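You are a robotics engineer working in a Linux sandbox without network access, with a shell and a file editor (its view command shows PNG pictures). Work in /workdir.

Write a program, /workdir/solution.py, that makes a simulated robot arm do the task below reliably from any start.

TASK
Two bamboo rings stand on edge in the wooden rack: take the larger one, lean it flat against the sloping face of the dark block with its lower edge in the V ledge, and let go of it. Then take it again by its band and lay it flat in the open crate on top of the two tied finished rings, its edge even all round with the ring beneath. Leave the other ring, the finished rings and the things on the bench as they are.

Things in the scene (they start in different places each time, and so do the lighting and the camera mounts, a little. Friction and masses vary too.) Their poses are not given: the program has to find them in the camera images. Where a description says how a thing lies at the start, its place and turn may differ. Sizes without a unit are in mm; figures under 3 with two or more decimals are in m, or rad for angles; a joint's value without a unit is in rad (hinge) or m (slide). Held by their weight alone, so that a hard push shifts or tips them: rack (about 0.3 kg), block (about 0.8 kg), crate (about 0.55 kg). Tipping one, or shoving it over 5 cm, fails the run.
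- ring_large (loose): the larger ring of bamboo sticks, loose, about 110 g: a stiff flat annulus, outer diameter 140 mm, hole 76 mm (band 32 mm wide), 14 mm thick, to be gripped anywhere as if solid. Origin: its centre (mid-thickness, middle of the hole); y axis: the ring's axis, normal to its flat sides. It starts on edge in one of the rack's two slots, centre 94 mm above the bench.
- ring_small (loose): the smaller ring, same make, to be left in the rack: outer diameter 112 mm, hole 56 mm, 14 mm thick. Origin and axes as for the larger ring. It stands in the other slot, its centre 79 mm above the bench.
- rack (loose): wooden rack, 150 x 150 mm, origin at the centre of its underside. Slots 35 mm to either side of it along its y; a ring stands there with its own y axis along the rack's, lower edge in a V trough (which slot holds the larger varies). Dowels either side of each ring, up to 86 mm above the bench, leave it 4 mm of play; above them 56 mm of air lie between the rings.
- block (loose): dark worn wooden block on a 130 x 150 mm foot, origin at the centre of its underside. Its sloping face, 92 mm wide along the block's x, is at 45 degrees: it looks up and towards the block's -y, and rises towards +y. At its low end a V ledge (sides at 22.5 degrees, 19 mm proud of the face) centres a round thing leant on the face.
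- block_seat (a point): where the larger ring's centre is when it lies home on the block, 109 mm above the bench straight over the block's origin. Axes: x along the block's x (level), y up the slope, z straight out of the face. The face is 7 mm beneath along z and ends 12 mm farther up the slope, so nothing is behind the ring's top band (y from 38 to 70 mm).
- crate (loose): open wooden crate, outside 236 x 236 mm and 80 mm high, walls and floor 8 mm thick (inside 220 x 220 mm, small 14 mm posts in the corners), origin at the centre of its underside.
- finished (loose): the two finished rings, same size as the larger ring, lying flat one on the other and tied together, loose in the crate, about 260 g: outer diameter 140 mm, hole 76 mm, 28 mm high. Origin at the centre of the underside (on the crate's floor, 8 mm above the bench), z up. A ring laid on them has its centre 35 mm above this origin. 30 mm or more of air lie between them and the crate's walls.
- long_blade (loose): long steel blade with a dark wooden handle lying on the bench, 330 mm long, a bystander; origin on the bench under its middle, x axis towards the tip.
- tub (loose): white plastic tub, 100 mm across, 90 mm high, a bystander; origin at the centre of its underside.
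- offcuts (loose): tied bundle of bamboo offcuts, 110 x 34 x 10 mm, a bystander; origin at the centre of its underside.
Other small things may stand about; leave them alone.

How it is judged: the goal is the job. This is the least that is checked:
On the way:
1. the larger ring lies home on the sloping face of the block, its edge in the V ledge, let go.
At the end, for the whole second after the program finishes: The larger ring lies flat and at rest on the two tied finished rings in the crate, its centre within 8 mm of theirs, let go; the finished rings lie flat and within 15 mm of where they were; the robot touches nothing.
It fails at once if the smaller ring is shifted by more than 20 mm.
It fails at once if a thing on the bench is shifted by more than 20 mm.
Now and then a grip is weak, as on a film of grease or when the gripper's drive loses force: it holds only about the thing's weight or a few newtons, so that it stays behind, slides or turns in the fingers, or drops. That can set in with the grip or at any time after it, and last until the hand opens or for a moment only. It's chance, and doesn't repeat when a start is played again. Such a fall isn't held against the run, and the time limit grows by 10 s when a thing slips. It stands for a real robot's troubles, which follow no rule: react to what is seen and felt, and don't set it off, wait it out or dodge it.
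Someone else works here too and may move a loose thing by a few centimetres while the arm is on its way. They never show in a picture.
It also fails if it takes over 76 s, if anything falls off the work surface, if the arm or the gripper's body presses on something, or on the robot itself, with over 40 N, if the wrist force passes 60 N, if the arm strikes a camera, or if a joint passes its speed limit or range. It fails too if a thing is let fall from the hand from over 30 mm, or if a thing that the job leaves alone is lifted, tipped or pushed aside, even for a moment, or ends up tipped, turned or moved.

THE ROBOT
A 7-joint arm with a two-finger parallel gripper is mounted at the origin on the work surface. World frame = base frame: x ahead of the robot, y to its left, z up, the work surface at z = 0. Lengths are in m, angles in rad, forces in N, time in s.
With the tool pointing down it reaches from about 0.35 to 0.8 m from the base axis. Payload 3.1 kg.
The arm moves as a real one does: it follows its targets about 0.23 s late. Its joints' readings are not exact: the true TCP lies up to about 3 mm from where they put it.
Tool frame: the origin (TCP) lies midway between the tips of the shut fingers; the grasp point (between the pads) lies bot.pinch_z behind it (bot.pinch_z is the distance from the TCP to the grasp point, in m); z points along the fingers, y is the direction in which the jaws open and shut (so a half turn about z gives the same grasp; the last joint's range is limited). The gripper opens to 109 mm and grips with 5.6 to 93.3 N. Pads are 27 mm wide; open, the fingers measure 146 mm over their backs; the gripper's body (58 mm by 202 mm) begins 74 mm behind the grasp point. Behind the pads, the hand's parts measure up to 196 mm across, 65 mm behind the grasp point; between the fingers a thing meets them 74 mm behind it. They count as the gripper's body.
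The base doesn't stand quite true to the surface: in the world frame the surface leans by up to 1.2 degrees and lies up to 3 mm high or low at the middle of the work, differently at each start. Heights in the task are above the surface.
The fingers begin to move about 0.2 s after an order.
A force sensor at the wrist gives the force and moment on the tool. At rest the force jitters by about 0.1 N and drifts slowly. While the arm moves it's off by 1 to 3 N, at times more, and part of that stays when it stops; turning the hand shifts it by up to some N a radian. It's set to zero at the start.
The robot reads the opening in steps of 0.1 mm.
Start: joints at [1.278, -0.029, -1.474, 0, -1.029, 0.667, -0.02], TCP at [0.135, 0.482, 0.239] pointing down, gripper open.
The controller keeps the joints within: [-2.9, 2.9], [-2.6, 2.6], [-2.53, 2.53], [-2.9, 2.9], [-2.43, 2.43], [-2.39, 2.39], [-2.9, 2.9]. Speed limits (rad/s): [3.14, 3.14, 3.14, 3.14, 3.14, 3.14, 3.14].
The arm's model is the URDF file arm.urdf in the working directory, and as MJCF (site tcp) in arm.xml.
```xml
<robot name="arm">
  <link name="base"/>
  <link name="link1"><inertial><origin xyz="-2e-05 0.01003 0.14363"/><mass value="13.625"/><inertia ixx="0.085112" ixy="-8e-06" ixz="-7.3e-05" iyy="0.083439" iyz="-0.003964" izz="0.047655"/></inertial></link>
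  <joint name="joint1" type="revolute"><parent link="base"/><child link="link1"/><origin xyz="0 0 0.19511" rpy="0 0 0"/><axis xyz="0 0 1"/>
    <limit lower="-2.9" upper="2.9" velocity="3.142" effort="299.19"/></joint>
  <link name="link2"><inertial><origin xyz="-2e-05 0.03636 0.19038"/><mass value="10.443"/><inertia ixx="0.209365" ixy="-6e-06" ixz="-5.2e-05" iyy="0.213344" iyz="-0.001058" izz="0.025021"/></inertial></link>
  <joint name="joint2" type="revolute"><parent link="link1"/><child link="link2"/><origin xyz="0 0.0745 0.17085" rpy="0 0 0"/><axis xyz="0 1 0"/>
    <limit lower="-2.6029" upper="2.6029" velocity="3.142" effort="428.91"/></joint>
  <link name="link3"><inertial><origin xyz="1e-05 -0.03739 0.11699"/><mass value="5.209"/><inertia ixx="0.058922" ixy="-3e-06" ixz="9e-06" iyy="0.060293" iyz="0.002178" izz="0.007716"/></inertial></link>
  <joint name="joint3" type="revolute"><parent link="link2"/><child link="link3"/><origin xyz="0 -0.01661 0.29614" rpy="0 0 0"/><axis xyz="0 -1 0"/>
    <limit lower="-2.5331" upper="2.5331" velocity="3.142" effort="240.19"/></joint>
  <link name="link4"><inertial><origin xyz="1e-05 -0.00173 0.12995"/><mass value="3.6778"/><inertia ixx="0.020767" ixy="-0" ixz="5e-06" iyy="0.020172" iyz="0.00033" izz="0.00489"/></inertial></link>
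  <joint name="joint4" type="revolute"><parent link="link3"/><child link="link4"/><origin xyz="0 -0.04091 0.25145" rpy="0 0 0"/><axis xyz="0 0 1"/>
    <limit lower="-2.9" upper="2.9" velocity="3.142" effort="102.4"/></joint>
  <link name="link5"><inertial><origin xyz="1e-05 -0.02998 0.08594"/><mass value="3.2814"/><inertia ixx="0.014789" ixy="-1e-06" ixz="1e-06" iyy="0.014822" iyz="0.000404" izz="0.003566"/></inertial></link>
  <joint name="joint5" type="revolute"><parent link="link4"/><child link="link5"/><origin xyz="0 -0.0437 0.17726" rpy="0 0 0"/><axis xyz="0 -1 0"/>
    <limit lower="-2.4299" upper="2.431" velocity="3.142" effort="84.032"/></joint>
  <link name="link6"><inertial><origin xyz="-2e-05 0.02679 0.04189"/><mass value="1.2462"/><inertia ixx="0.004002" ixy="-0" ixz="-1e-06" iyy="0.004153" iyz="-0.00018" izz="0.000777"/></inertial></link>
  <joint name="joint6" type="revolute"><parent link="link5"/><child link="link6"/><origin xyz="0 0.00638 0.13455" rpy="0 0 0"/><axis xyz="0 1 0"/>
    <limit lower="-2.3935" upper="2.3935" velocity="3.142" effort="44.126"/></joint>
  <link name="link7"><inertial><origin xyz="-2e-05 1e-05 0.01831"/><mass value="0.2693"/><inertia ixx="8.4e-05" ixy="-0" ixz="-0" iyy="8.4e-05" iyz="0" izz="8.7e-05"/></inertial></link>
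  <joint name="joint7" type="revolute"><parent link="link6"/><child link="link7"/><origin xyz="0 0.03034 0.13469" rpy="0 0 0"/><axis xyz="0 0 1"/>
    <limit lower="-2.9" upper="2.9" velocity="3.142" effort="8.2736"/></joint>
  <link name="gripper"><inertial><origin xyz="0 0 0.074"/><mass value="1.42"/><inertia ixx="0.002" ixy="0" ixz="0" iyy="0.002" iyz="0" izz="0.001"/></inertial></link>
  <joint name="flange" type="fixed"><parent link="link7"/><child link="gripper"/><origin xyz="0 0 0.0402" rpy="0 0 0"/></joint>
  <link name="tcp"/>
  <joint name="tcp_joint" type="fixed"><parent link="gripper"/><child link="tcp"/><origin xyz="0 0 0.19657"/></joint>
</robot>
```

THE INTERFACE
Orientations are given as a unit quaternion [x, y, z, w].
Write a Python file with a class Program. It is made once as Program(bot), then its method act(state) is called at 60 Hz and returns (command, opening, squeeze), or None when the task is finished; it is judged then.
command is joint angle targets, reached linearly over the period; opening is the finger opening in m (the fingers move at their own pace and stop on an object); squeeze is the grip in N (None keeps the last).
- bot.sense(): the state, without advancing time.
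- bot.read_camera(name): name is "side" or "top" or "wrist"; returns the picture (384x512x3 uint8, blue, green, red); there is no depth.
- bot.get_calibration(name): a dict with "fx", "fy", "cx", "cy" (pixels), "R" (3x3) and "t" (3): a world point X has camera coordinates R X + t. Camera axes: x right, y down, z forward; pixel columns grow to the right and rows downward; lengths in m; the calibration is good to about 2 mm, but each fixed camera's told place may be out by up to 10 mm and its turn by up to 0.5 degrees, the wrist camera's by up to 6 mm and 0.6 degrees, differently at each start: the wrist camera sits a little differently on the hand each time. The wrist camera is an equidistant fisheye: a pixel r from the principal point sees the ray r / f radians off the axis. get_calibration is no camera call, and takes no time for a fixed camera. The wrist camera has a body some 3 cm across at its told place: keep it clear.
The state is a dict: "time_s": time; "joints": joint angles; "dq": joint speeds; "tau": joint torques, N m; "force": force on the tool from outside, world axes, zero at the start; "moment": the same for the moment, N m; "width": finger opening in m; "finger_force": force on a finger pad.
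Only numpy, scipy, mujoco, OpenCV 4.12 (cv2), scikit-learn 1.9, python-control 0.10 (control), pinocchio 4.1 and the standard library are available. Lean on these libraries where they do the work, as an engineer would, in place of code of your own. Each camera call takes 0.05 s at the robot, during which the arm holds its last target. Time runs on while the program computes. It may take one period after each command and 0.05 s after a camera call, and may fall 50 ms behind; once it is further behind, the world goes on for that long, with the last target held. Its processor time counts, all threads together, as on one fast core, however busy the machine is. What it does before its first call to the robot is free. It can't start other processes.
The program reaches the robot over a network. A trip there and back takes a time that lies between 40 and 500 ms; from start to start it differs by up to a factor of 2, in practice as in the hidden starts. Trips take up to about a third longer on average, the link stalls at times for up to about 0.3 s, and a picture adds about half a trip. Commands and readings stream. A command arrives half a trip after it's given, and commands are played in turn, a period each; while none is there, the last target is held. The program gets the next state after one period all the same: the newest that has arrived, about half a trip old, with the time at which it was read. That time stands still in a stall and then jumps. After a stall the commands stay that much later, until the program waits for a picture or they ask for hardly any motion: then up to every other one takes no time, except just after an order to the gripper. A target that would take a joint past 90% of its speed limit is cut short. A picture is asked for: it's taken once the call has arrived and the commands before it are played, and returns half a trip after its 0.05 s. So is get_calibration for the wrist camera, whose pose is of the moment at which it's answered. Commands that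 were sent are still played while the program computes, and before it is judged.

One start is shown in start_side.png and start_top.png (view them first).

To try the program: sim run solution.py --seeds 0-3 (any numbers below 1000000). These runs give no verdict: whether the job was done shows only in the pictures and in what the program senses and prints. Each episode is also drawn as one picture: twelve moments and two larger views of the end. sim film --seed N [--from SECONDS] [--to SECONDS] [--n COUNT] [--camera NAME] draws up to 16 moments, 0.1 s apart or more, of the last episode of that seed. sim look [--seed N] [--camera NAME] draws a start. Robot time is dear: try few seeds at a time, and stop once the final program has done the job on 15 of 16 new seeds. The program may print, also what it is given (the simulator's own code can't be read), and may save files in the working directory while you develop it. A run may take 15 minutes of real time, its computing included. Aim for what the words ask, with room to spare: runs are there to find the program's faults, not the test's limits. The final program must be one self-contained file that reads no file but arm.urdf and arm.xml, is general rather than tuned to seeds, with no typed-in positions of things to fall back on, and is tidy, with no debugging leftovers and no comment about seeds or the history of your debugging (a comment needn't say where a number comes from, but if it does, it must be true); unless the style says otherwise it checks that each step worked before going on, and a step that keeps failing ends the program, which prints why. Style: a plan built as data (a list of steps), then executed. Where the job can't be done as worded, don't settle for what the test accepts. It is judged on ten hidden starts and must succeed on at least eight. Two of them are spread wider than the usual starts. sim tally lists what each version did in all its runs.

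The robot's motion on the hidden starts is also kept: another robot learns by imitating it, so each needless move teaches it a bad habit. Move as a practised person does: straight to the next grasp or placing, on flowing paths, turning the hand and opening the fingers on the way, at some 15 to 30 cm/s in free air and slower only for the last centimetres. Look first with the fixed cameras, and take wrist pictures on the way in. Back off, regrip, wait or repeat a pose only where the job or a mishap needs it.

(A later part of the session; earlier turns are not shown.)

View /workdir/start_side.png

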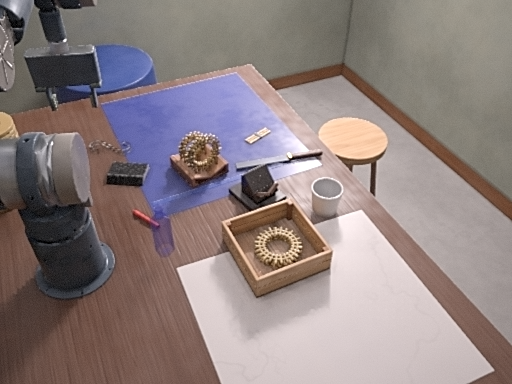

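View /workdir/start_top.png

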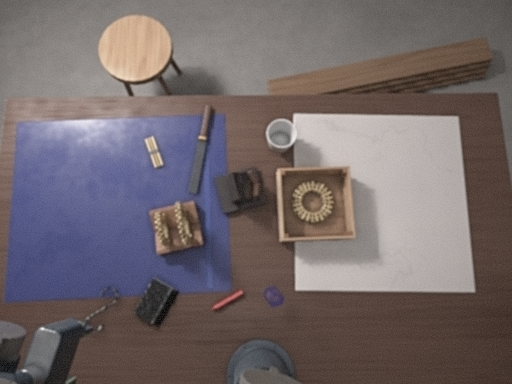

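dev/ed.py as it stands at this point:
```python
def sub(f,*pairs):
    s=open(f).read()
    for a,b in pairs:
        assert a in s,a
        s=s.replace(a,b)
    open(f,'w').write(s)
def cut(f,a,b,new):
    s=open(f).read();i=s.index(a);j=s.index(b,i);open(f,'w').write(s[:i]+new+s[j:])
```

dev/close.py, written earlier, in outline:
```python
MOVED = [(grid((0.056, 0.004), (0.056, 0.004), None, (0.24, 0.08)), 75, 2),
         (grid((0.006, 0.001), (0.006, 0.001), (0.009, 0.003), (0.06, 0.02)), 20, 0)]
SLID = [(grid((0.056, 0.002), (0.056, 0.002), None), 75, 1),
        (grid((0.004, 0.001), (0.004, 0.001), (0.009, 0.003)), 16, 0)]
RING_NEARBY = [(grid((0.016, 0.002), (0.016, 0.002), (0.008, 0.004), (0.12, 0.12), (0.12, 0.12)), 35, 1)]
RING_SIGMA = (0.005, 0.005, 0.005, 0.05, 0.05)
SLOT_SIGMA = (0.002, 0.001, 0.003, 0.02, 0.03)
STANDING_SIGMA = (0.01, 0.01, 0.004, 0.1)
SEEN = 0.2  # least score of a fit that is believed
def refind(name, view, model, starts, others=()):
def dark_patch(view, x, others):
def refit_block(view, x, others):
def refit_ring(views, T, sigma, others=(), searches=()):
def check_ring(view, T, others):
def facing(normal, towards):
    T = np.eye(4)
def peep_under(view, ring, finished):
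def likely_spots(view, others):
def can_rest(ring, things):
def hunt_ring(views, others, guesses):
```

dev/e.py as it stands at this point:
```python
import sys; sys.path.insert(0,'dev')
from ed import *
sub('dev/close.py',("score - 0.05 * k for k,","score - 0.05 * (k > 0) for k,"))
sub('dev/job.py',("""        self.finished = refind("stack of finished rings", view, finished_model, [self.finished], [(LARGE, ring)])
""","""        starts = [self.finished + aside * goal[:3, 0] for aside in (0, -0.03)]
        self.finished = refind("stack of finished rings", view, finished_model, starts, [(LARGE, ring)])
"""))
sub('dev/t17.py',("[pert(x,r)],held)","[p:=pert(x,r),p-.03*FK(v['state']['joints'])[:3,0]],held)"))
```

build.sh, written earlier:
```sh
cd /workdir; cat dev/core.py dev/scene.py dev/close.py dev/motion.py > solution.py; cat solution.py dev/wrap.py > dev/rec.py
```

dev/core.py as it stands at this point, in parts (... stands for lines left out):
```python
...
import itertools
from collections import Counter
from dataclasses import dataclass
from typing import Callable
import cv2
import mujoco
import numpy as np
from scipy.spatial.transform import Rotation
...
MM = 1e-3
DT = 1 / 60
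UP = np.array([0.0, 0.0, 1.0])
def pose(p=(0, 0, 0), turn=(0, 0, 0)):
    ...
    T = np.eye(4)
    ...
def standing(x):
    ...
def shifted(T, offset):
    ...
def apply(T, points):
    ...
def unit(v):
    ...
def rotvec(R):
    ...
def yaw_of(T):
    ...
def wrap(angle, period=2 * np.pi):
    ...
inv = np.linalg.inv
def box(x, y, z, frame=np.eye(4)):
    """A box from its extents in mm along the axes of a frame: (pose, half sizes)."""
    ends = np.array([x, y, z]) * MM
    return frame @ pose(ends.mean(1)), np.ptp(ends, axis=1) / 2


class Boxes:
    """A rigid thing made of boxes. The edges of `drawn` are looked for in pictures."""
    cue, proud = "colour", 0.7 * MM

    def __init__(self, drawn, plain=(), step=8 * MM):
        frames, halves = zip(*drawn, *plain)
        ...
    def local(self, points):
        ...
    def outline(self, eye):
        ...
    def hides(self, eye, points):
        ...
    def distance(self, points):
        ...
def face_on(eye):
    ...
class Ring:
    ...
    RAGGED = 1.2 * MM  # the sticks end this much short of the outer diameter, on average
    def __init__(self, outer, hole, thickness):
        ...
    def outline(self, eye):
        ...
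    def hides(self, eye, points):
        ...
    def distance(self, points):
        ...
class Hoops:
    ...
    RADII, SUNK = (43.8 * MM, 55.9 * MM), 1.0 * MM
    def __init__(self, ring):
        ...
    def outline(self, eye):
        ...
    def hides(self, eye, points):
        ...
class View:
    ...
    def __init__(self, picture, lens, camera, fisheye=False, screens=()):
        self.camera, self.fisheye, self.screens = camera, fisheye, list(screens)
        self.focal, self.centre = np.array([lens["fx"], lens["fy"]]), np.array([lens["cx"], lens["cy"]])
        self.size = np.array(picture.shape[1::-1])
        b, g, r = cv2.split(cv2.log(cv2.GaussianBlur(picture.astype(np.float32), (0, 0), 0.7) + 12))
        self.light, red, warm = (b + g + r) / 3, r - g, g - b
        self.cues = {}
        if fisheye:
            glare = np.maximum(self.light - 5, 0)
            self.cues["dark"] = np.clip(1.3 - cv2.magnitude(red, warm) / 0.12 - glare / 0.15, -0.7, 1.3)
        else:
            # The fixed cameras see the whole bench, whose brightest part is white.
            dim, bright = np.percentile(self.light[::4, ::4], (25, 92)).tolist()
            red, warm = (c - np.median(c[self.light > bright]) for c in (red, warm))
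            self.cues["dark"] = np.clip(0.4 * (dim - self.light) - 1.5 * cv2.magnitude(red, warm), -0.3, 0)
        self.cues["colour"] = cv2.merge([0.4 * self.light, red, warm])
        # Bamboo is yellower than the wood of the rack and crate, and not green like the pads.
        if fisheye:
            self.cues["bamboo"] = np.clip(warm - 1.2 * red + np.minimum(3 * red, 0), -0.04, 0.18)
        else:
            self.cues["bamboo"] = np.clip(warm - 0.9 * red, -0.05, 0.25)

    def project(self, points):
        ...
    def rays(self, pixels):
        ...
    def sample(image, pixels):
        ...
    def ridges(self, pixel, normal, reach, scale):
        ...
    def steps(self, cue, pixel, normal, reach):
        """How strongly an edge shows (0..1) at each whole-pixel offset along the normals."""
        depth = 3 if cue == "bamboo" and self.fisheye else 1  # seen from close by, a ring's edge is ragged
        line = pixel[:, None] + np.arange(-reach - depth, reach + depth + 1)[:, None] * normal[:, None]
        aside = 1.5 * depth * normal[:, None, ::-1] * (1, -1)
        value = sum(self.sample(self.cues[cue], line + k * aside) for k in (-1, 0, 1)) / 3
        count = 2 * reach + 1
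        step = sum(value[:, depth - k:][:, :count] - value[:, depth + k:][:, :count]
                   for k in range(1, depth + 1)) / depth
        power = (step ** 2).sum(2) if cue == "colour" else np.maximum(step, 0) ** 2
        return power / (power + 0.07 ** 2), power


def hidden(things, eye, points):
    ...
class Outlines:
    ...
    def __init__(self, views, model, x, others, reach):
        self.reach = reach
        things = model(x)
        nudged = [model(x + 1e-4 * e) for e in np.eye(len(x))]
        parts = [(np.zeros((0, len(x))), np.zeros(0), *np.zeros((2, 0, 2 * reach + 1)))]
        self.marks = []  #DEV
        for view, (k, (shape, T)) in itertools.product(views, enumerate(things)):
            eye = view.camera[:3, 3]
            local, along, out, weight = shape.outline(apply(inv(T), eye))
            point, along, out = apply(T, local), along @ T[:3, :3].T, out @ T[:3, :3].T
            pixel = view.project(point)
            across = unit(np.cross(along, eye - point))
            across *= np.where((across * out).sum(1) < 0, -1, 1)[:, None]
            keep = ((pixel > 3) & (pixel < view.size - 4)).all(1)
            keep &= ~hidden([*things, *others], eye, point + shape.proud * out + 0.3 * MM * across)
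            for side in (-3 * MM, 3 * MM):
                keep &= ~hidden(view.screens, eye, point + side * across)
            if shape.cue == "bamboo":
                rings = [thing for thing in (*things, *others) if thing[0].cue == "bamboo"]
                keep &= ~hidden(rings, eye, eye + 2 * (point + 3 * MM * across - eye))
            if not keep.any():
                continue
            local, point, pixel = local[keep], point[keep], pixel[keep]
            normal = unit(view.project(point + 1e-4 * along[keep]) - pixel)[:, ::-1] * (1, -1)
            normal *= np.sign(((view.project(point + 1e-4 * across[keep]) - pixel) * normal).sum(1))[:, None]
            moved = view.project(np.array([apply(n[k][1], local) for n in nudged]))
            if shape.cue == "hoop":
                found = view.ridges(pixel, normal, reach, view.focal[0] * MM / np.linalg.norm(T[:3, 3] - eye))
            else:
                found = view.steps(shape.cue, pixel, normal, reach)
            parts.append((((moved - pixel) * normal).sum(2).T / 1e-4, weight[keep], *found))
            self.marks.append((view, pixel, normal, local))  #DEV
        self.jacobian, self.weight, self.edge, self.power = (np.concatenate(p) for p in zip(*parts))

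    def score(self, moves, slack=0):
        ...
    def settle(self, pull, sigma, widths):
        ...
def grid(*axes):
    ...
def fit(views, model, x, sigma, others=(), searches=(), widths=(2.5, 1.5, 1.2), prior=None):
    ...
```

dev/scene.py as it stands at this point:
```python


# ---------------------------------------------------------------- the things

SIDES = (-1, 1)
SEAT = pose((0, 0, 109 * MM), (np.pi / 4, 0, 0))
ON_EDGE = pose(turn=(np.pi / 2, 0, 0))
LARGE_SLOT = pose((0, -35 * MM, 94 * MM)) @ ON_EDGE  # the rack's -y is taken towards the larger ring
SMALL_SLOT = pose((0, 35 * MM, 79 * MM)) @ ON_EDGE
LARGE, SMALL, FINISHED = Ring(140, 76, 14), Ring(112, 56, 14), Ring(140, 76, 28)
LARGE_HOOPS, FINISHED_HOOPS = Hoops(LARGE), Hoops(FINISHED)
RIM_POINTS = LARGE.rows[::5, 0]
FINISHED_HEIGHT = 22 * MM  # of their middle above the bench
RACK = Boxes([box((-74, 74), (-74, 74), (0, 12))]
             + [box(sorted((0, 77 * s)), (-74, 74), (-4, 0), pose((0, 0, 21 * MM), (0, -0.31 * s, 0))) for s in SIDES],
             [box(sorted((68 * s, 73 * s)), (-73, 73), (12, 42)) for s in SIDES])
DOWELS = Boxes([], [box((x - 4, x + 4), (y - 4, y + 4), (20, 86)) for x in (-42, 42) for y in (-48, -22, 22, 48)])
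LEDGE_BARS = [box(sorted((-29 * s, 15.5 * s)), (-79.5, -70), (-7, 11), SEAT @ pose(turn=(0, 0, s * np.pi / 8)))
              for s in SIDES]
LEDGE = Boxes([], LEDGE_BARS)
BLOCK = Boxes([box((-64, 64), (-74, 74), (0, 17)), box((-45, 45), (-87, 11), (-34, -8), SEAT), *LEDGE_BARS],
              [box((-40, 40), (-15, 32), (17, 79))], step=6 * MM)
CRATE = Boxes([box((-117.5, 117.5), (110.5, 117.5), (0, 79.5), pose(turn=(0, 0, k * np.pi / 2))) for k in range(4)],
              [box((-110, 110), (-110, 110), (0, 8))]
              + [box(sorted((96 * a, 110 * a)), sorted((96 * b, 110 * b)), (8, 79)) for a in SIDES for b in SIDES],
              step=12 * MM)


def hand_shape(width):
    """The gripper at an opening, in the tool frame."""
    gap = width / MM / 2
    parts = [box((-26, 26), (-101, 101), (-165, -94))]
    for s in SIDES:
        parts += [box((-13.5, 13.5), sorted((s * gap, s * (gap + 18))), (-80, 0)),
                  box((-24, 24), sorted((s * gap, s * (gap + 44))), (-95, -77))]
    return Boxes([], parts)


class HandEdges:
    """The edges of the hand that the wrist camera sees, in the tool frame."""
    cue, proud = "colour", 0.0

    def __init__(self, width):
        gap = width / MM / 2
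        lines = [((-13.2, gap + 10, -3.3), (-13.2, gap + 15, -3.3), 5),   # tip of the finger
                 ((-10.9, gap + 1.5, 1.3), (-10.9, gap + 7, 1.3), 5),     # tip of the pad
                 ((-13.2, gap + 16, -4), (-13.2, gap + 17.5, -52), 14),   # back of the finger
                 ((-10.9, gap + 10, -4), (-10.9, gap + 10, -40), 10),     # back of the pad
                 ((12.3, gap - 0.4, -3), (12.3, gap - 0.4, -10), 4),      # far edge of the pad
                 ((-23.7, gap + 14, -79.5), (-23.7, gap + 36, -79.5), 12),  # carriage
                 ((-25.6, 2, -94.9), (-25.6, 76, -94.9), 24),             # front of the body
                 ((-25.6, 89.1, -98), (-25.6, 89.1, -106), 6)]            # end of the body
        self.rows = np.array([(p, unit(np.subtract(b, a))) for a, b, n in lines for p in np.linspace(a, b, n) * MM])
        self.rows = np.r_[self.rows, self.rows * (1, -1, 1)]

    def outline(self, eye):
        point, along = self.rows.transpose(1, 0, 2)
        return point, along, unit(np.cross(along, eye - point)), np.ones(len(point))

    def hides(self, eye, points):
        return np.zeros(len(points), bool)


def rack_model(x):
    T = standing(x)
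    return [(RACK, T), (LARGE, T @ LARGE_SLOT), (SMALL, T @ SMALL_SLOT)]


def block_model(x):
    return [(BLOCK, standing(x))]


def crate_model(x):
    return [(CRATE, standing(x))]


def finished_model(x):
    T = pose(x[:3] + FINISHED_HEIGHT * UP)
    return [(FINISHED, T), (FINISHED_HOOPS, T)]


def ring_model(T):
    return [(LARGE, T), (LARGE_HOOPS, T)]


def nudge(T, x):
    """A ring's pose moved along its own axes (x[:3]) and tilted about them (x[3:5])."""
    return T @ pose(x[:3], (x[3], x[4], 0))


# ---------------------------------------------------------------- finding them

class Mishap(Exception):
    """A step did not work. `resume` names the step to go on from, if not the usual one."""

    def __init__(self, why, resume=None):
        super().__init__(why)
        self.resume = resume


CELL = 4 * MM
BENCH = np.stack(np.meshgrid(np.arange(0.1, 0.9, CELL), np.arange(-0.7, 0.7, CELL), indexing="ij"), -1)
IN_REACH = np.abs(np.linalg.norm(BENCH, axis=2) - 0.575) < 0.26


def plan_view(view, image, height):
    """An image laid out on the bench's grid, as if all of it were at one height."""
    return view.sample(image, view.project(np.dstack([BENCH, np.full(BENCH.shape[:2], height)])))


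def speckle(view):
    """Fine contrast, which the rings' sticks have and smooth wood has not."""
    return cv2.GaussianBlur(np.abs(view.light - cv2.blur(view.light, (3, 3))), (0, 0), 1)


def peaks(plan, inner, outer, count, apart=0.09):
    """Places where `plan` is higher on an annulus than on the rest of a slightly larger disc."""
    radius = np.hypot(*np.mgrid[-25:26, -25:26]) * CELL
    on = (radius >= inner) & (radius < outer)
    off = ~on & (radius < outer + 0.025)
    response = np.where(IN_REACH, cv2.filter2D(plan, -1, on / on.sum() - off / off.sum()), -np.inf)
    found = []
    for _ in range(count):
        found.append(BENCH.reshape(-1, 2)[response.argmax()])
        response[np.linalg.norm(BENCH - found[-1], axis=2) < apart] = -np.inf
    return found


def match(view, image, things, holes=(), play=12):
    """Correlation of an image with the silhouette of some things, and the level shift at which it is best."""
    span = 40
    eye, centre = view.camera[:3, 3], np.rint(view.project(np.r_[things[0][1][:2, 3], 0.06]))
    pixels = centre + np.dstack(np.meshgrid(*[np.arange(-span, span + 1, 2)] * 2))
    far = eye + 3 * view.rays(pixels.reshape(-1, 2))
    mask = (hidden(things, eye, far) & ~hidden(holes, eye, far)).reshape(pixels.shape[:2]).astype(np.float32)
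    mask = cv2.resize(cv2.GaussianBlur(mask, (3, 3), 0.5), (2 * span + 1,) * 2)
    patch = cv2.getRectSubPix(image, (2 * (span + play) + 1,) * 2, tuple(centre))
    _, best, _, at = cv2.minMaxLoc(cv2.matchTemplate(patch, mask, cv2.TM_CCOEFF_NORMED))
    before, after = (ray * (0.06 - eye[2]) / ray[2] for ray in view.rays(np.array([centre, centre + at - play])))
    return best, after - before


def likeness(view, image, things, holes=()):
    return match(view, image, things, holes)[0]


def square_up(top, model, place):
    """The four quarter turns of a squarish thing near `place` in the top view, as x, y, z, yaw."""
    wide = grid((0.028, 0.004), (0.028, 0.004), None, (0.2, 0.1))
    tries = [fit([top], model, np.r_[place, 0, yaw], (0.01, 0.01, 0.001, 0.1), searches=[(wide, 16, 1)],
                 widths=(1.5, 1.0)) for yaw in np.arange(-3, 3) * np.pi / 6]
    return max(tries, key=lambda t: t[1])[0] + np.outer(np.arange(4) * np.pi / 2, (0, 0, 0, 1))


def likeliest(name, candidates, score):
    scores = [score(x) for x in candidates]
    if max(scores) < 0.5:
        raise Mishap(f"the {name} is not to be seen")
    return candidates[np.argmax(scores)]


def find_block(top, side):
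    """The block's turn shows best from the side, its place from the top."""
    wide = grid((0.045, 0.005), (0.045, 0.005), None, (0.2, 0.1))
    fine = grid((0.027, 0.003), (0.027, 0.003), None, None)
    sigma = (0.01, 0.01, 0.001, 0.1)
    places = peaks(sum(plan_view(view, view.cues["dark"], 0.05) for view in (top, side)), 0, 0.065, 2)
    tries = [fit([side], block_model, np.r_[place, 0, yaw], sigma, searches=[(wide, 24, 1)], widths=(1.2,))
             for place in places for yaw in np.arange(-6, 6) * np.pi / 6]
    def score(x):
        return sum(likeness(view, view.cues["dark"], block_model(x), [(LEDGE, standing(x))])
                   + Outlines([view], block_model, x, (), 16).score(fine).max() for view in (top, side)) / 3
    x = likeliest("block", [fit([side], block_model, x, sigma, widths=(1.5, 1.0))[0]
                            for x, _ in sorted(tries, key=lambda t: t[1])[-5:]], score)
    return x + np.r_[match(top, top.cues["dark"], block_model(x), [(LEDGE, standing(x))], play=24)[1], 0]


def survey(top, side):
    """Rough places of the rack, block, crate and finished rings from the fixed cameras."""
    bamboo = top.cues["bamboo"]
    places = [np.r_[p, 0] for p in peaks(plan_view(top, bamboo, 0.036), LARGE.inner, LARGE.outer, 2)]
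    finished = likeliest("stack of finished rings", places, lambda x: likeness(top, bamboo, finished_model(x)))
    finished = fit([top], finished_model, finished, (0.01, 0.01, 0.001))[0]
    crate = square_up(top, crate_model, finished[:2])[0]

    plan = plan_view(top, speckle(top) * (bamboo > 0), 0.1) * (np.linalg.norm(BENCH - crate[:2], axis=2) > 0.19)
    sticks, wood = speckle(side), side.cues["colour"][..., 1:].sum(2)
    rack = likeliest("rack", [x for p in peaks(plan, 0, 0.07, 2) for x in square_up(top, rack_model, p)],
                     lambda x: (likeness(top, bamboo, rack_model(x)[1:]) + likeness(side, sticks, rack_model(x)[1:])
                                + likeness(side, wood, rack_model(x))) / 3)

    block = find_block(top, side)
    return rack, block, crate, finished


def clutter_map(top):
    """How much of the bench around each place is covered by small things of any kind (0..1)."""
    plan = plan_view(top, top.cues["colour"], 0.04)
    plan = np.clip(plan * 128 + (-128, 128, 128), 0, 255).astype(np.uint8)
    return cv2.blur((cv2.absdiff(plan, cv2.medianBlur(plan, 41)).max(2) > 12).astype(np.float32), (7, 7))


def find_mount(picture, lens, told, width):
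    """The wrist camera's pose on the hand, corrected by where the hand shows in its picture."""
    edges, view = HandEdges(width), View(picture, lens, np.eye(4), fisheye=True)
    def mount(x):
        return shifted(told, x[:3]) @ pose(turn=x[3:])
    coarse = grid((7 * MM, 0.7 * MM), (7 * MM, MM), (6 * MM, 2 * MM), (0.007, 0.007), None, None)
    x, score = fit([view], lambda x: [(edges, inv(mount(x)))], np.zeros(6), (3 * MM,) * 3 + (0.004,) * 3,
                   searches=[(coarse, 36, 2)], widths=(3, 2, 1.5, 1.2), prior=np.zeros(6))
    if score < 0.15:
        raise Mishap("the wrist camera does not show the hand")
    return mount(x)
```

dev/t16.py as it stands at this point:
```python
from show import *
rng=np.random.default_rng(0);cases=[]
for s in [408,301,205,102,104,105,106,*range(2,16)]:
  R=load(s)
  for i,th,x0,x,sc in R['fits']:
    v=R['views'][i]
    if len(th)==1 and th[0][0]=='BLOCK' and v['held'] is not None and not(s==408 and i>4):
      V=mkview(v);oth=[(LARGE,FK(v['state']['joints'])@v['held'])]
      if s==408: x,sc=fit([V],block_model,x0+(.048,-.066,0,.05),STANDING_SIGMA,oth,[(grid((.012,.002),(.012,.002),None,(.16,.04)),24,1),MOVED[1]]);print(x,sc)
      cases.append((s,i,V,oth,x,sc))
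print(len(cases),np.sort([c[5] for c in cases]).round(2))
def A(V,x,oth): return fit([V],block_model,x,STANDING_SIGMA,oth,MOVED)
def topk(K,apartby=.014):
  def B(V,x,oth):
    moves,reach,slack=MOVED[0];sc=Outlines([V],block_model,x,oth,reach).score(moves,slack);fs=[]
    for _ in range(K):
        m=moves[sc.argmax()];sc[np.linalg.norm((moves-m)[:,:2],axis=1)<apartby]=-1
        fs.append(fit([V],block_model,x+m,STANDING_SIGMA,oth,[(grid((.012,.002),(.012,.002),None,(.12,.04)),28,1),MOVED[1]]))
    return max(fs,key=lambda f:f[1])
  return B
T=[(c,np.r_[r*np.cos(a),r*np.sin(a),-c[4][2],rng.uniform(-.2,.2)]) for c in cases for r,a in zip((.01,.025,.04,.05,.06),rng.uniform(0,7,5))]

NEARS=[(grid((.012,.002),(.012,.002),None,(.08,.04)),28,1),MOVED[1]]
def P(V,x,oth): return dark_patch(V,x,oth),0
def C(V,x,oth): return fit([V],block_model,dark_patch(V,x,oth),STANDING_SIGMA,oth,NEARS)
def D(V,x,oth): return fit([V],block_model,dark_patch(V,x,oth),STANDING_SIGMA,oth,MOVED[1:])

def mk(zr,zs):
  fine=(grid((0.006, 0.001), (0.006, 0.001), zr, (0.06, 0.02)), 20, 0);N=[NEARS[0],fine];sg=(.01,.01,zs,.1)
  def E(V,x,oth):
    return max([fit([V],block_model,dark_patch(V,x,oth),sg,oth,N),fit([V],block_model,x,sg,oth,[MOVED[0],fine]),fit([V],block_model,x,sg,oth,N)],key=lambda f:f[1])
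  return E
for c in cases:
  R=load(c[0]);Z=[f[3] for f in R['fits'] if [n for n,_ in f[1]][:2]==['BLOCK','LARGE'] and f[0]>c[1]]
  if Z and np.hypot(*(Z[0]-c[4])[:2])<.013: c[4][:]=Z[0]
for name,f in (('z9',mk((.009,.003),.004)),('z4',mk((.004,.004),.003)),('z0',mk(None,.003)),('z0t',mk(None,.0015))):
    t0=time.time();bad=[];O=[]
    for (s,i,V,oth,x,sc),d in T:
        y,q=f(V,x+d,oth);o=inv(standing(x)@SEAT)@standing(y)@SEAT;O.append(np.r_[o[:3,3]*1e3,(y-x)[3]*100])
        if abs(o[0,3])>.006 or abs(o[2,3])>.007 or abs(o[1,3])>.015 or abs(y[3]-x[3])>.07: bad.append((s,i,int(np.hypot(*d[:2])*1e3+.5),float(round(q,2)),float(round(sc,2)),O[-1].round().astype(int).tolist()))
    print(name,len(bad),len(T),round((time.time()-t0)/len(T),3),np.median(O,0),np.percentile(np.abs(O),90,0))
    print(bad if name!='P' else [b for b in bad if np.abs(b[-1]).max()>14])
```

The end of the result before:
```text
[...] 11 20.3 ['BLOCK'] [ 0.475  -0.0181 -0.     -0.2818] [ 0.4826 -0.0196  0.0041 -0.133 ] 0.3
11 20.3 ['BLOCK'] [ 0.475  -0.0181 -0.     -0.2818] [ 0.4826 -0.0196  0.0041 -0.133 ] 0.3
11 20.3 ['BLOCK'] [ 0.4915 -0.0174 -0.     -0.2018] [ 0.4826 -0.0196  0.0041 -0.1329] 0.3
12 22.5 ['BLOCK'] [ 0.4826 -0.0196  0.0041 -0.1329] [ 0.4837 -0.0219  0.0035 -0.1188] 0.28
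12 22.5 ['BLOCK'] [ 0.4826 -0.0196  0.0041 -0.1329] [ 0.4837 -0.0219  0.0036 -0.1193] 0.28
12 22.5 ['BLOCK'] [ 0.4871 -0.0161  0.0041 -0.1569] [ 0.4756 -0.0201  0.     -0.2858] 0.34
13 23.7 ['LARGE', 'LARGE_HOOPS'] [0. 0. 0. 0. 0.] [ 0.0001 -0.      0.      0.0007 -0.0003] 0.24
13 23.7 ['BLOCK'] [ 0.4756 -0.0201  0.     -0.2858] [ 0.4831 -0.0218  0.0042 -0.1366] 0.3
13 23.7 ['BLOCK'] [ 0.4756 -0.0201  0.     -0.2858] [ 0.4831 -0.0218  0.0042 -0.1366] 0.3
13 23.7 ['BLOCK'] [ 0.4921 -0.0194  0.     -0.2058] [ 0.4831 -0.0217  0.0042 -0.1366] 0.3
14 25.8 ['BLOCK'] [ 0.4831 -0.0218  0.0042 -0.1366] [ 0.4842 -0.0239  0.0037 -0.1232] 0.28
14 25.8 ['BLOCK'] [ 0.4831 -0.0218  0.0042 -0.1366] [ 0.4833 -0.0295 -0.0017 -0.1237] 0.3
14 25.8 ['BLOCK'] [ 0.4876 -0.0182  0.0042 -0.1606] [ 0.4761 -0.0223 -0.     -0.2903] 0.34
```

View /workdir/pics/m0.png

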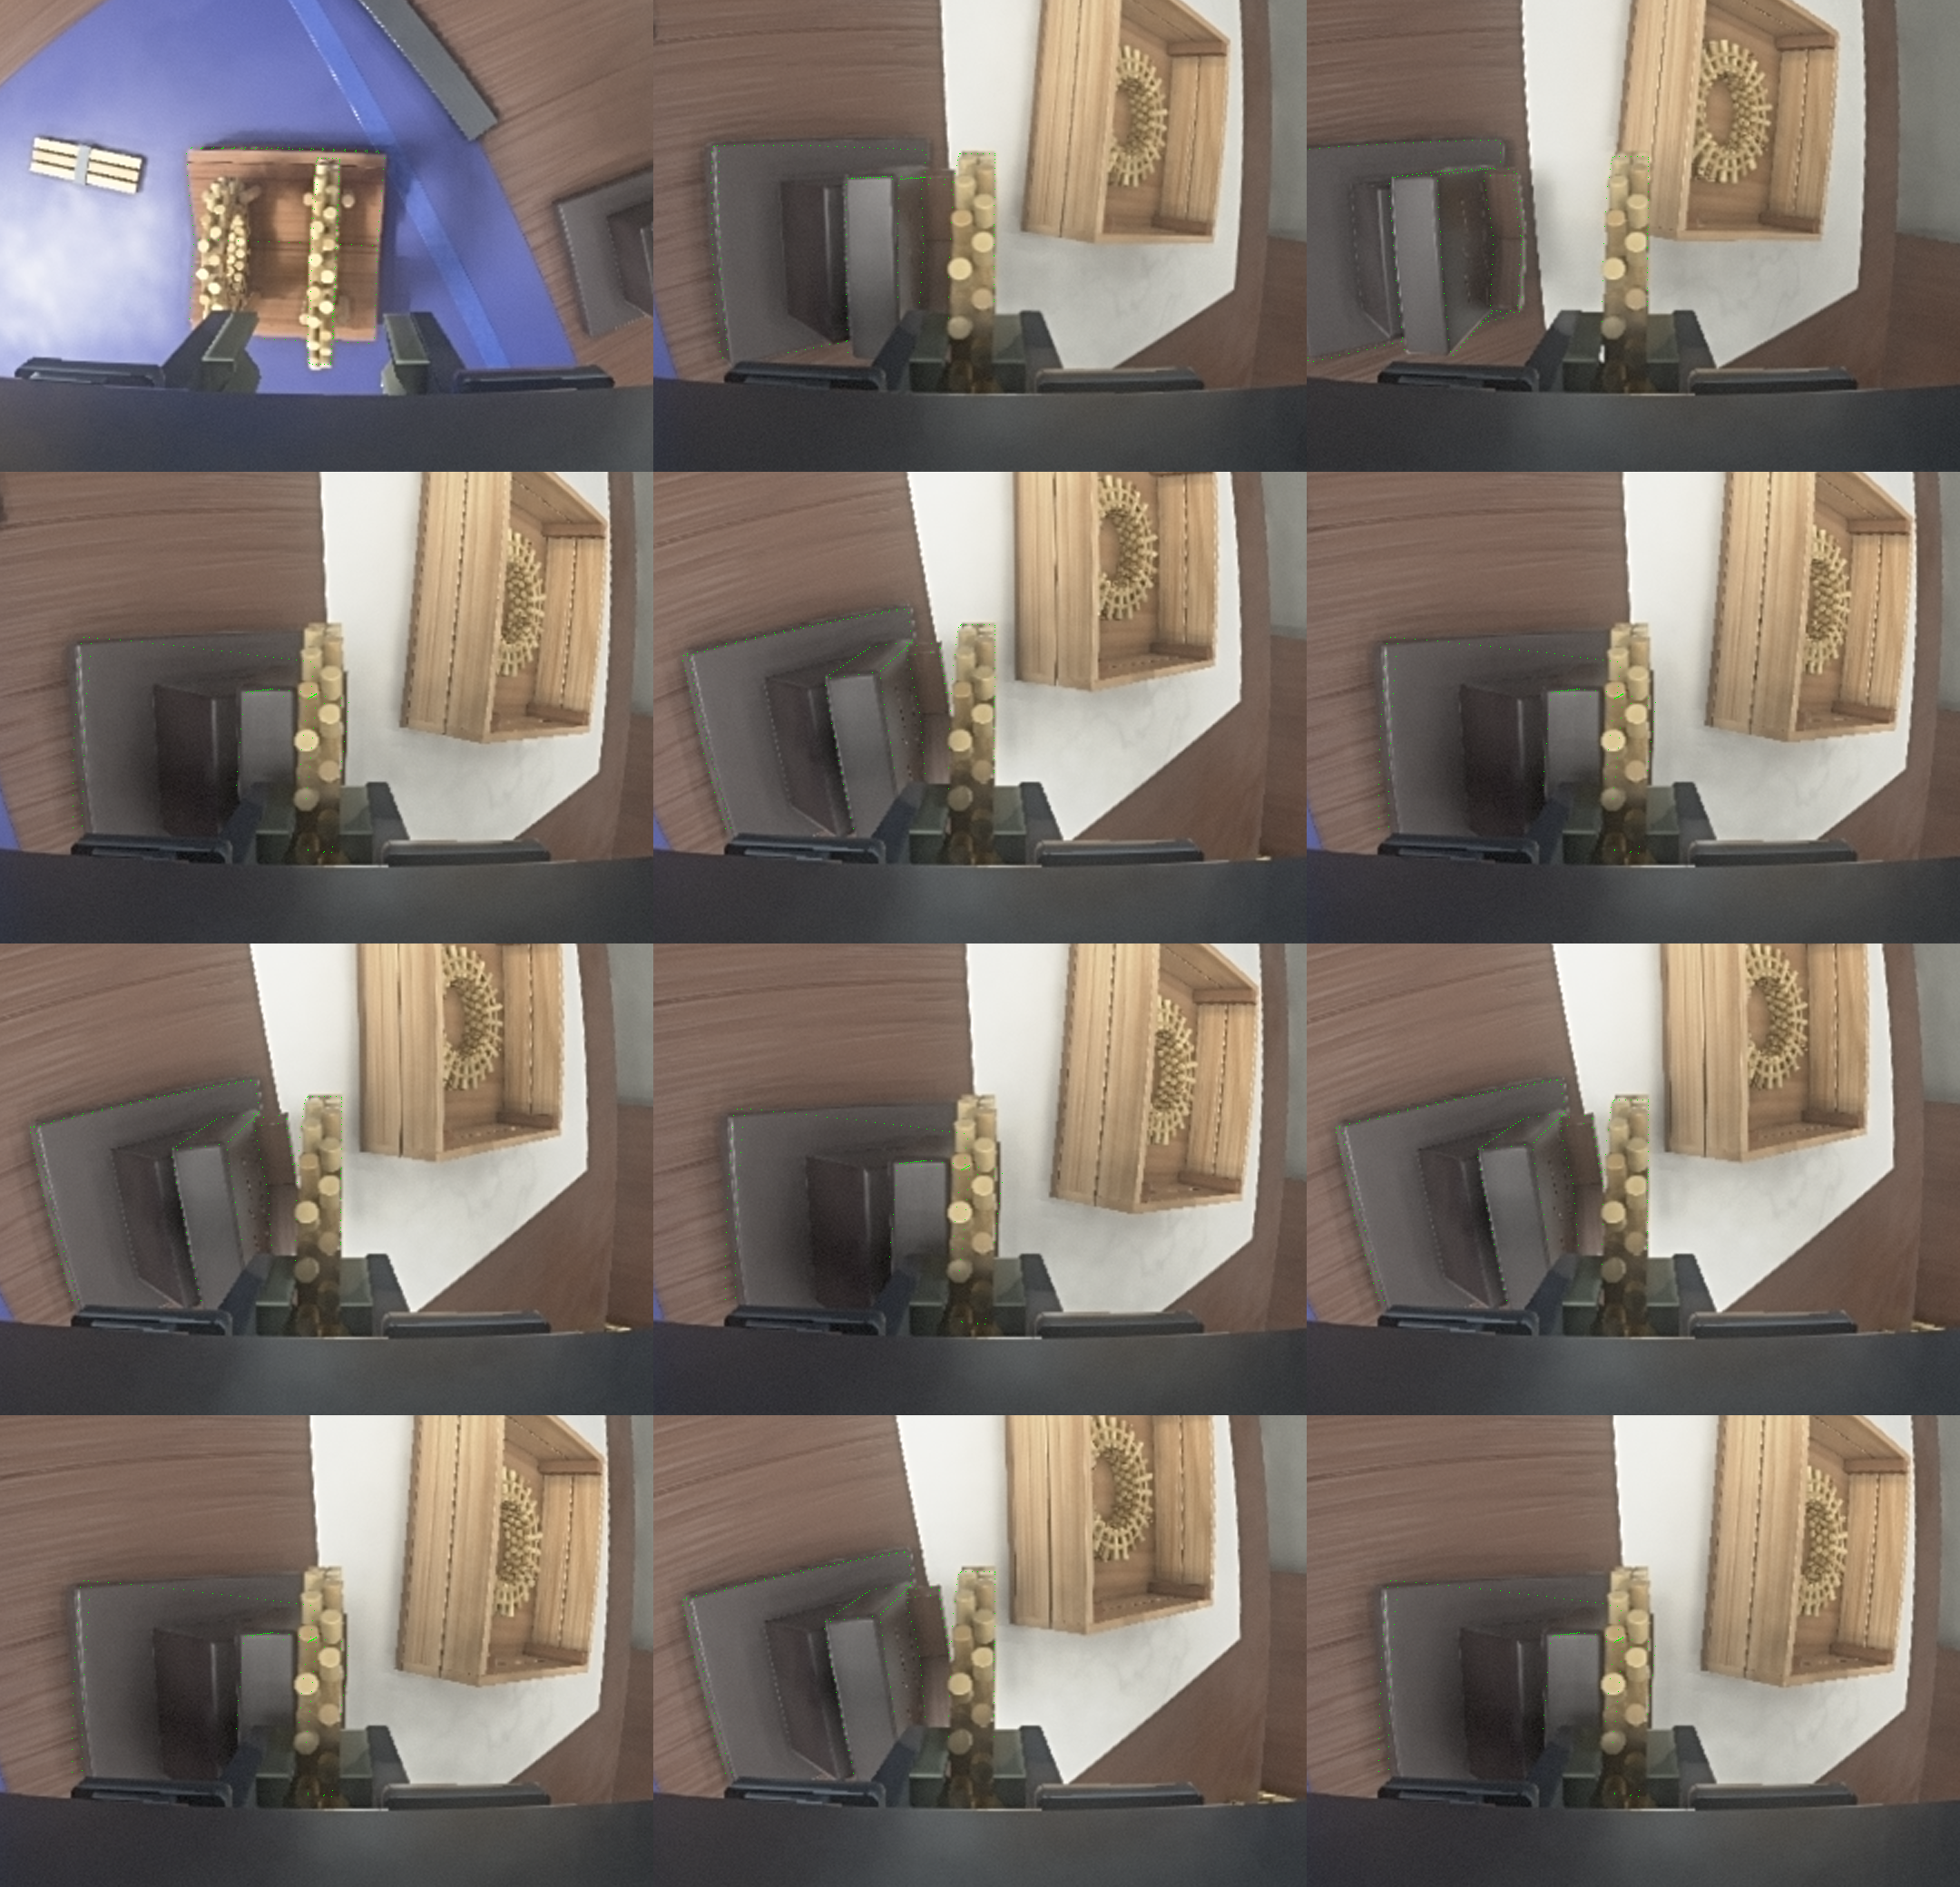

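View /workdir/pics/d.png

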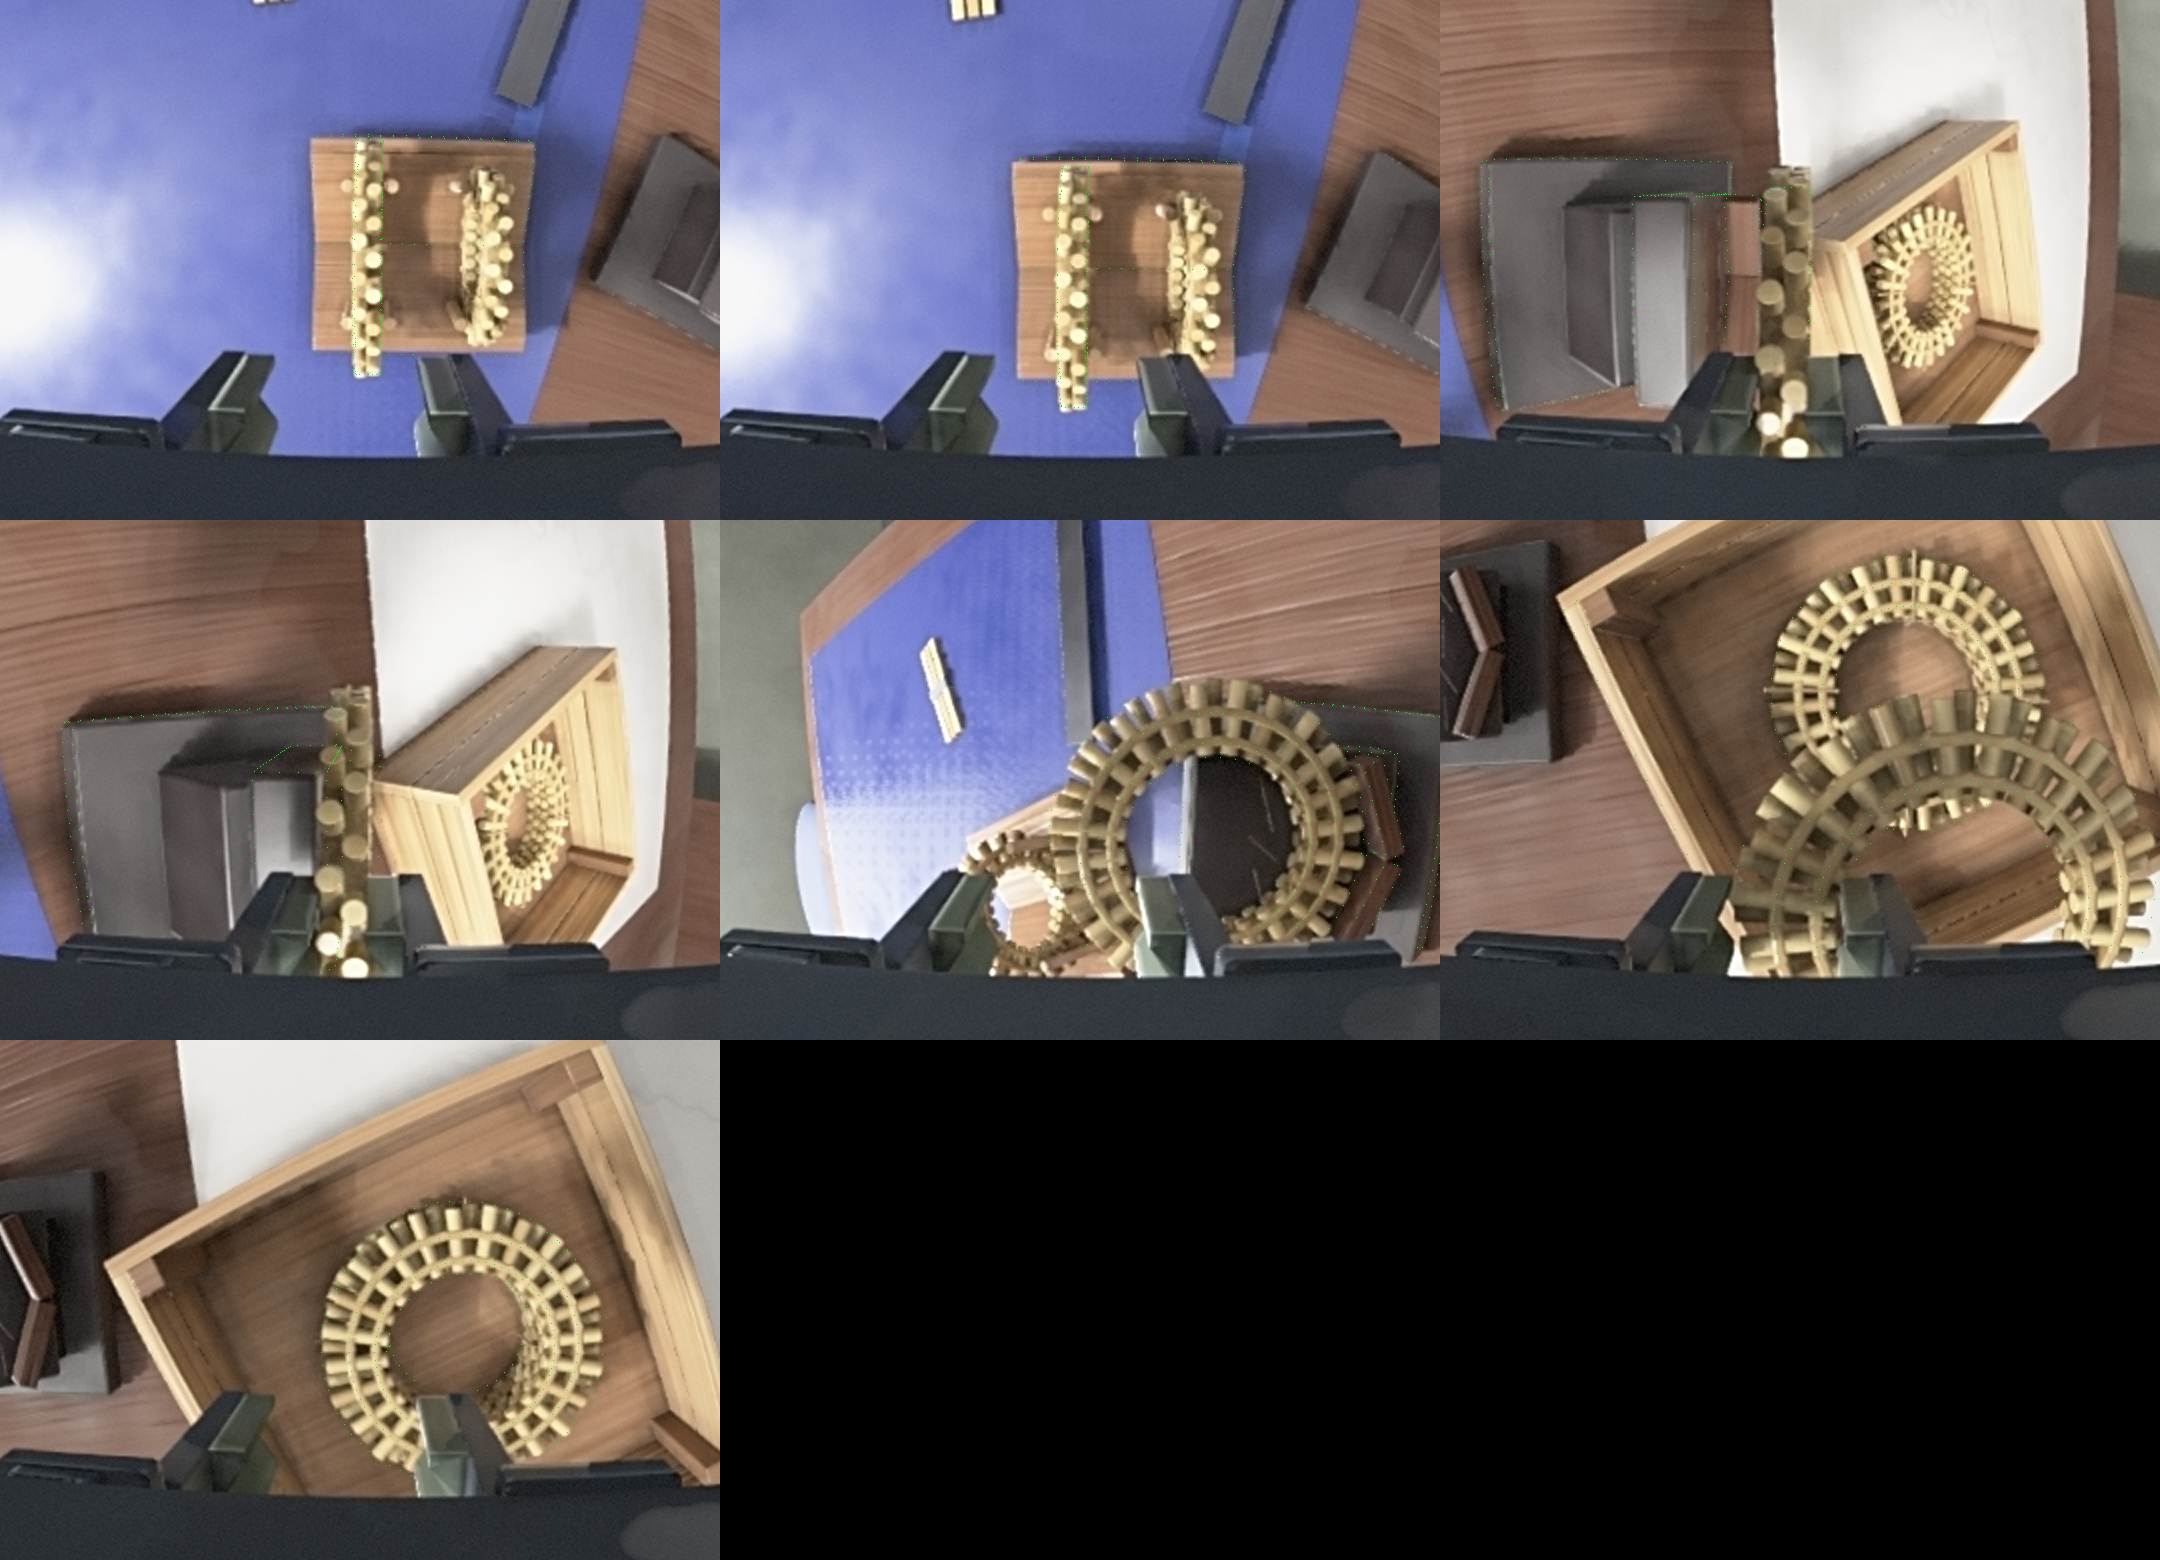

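```bash
cd /workdir; cat > dev/e.py <<'E'
import sys; sys.path.insert(0,'dev')
from ed import *
sub('dev/core.py',('np.clip(1.3 - cv2.magnitude(red, warm) / 0.12 - glare / 0.15, -0.7, 1.3)','np.clip(0.156 - cv2.magnitude(red, warm) - 0.8 * glare, -0.084, 0.156)'),
('''    cue, proud = "colour", 0.7 * MM

    def __init__(self, drawn, plain=(), step=8 * MM):
''','''    proud = 0.7 * MM

    def __init__(self, drawn, plain=(), step=8 * MM, cue="colour"):
        self.cue = cue
'''),
('''depth = 3 if cue == "bamboo" and self.fisheye else 1  # seen from close by, a ring's edge is ragged''','''depth = 3 if cue != "colour" and self.fisheye else 1  # from close by, silhouettes are ragged or soft'''),
('''            if shape.cue == "bamboo":
                rings = [thing for thing in (*things, *others) if thing[0].cue == "bamboo"]
                keep &= ~hidden(rings, eye,''','''            if shape.cue in ("bamboo", "dark"):  # a silhouette does not show against more of the same stuff
                alike = [thing for thing in (*things, *others) if thing[0].cue == shape.cue]
                keep &= ~hidden(alike, eye,'''))
sub('dev/scene.py',('''BLOCK = Boxes([box((-64, 64), (-74, 74), (0, 17)), box((-45, 45), (-87, 11), (-34, -8), SEAT), *LEDGE_BARS],
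              [box((-40, 40), (-15, 32), (17, 79))], step=6 * MM)
''','''FOOT, SLAB = box((-64, 64), (-74, 74), (0, 17)), box((-45, 45), (-87, 11), (-34, -8), SEAT)
PROP = box((-40, 40), (-15, 32), (17, 79))
BLOCK = Boxes([FOOT, SLAB, *LEDGE_BARS], [PROP], step=6 * MM)
BLOCK_SHADE = Boxes([FOOT, SLAB], [PROP, *LEDGE_BARS], step=4 * MM, cue="dark")
'''))
s=open('dev/t16.py').read()
s=s.replace("[408,301,","[500,501,408,301,").replace("not(s==408 and i>4):","not(s==408 and i>4) and not(s==500 and i>8) and (s,i) not in [c[:2] for c in cases]:")
s=s.replace("      if s==408: x,sc=fit([V],block_model,x0+(.048,-.066,0,.05),STANDING_SIGMA,oth,[(grid((.012,.002),(.012,.002),None,(.16,.04)),24,1),MOVED[1]]);print(x,sc)\n","      if s==500 and i==4:x=np.array([0.4811,-0.0137,0.0036,-0.114])\n")
s=s.replace("not(s==408 and i>4)","True")
s=s[:s.index("def mk(")]+'''
for c in cases:
  R=load(c[0]);Z=[f[3] for f in R['fits'] if [n for n,_ in f[1]][:2]==['BLOCK','LARGE'] and f[0]>c[1]]
  if Z and np.hypot(*(Z[0]-c[4])[:2])<.013: c[4][:]=Z[0]
near = (grid((0.012, 0.002), (0.012, 0.002), None, (0.08, 0.04)), 28, 1)
fine = (grid((0.006, 0.001), (0.006, 0.001), (0.004, 0.004), (0.06, 0.02)), 20, 0);sg=(0.01, 0.01, 0.003, 0.1)
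both=lambda x:[(BLOCK,standing(x)),(BLOCK_SHADE,standing(x))]
def mk(m,polish):
  def E(V,x,oth):
    y,q=max((fit([V],m,st,sg,oth,[se,fine]) for st,se in ((x,near),(x,MOVED[0]),(dark_patch(V,x,oth),near))),key=lambda f:f[1])
    if polish: y=fit([V],block_model,y,sg,oth,widths=(1.5,1.2))[0]
    return y,q
  return E
for name,f in (('old',mk(block_model,0)),('both',mk(both,0)),('pol',mk(both,1))):
    t0=time.time();bad=[];O=[];Q=[]
    for (s,i,V,oth,x,sc),d in T:
        y,q=f(V,x+d,oth);o=inv(standing(x)@SEAT)@standing(y)@SEAT;O.append(np.r_[o[:3,3]*1e3,(y-x)[3]*100]);Q.append(q)
        if abs(o[0,3])>.006 or abs(o[2,3])>.008 or abs(o[1,3])>.015 or abs(y[3]-x[3])>.07: bad.append((s,i,int(np.hypot(*d[:2])*1e3+.5),float(round(q,2)),O[-1].round().astype(int).tolist()))
    print(name,len(bad),len(T),round((time.time()-t0)/len(T),3),np.median(O,0),np.percentile(np.abs(O-np.median(O,0)),90,0),np.percentile(Q,(0,5,50)));print(bad)
'''
open('dev/t16.py','w').write(s)
E
python dev/e.py; sh dev/build.sh; python dev/t16.py
```

```text
52 [0.26 0.28 0.28 0.28 0.3  0.3  0.33 0.34 0.35 0.35 0.35 0.36 0.36 0.36 0.37 0.37 0.37 0.38 0.38 0.39 0.39 0.39 0.4  0.4  0.4  0.4  0.4  0.41 0.41 0.42 0.42 0.42 0.42 0.43 0.43 0.44 0.44 0.45 0.45
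 0.46 0.46 0.47 0.47 0.48 0.48 0.48 0.49 0.49 0.5  0.5  0.51 0.52]
old 21 260 0.076 [ 1.3928  1.2767 -3.7377  0.005 ] [4.0608 7.2029 3.4638 2.7281] [0.1598 0.3014 0.3988]
[(500, 6, 10, 0.33, [-9, -5, -4, -17]), (500, 6, 25, 0.33, [-9, -5, -4, -17]), (500, 6, 40, 0.33, [-9, -5, -4, -17]), (500, 8, 10, 0.33, [-9, -5, -4, -17]), (408, 4, 10, 0.41, [24, -1, -1, 1]), (408, 4, 25, 0.41, [24, -1, -1, 1]), (408, 4, 40, 0.41, [24, -1, -1, 1]), (408, 4, 50, 0.41, [24, -1, -1, 1]), (408, 4, 60, 0.41, [24, -1, -1, 1]), (104, 5, 10, 0.33, [0, 19, -5, 0]), (104, 5, 25, 0.33, [0, 19, -5, 0]), (104, 5, 40, 0.33, [0, 18, -5, 0]), (104, 5, 50, 0.33, [0, 19, -5, 0]), (104, 5, 60, 0.33, [0, 18, -5, 0]), (9, 5, 10, 0.36, [2, 5, -9, 2]), (9, 5, 25, 0.36, [2, 5, -9, 2]), (9, 5, 40, 0.36, [2, 5, -9, 2]), (9, 5, 50, 0.37, [1, 1, -9, 2]), (9, 5, 60, 0.36, [2, 5, -9, 2]), (10, 8, 40, 0.16, [9, 17, -13, 22]), (11, 8, 25, 0.36, [-23, 1, -2, -2])]
both 6 260 0.125 [ 1.7174  1.3556 -3.6369  0.1216] [3.0829 5.0942 3.4079 2.4649] [0.1781 0.3481 0.4529]
[(408, 4, 10, 0.43, [24, 3, -1, 0]), (408, 4, 25, 0.43, [24, 4, 0, 0]), (408, 4, 40, 0.43, [24, 4, 0, 0]), (408, 4, 50, 0.43, [24, 4, 0, 0]), (408, 4, 60, 0.43, [24, 3, -1, 0]), (10, 8, 40, 0.18, [41, -5, -7, 3])]
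pol 6 260 0.141 [ 1.4578  1.2816 -3.6595  0.0176] [3.706  5.3544 3.5348 2.5578] [0.1781 0.3481 0.4529]
[(408, 4, 10, 0.43, [24, 0, 0, 1]), (408, 4, 25, 0.43, [24, 1, 0, 1]), (408, 4, 40, 0.43, [24, 1, 0, 1]), (408, 4, 50, 0.43, [24, 1, 0, 1]), (408, 4, 60, 0.43, [24, 0, 0, 1]), (10, 8, 40, 0.18, [42, -5, -6, 2])]
```

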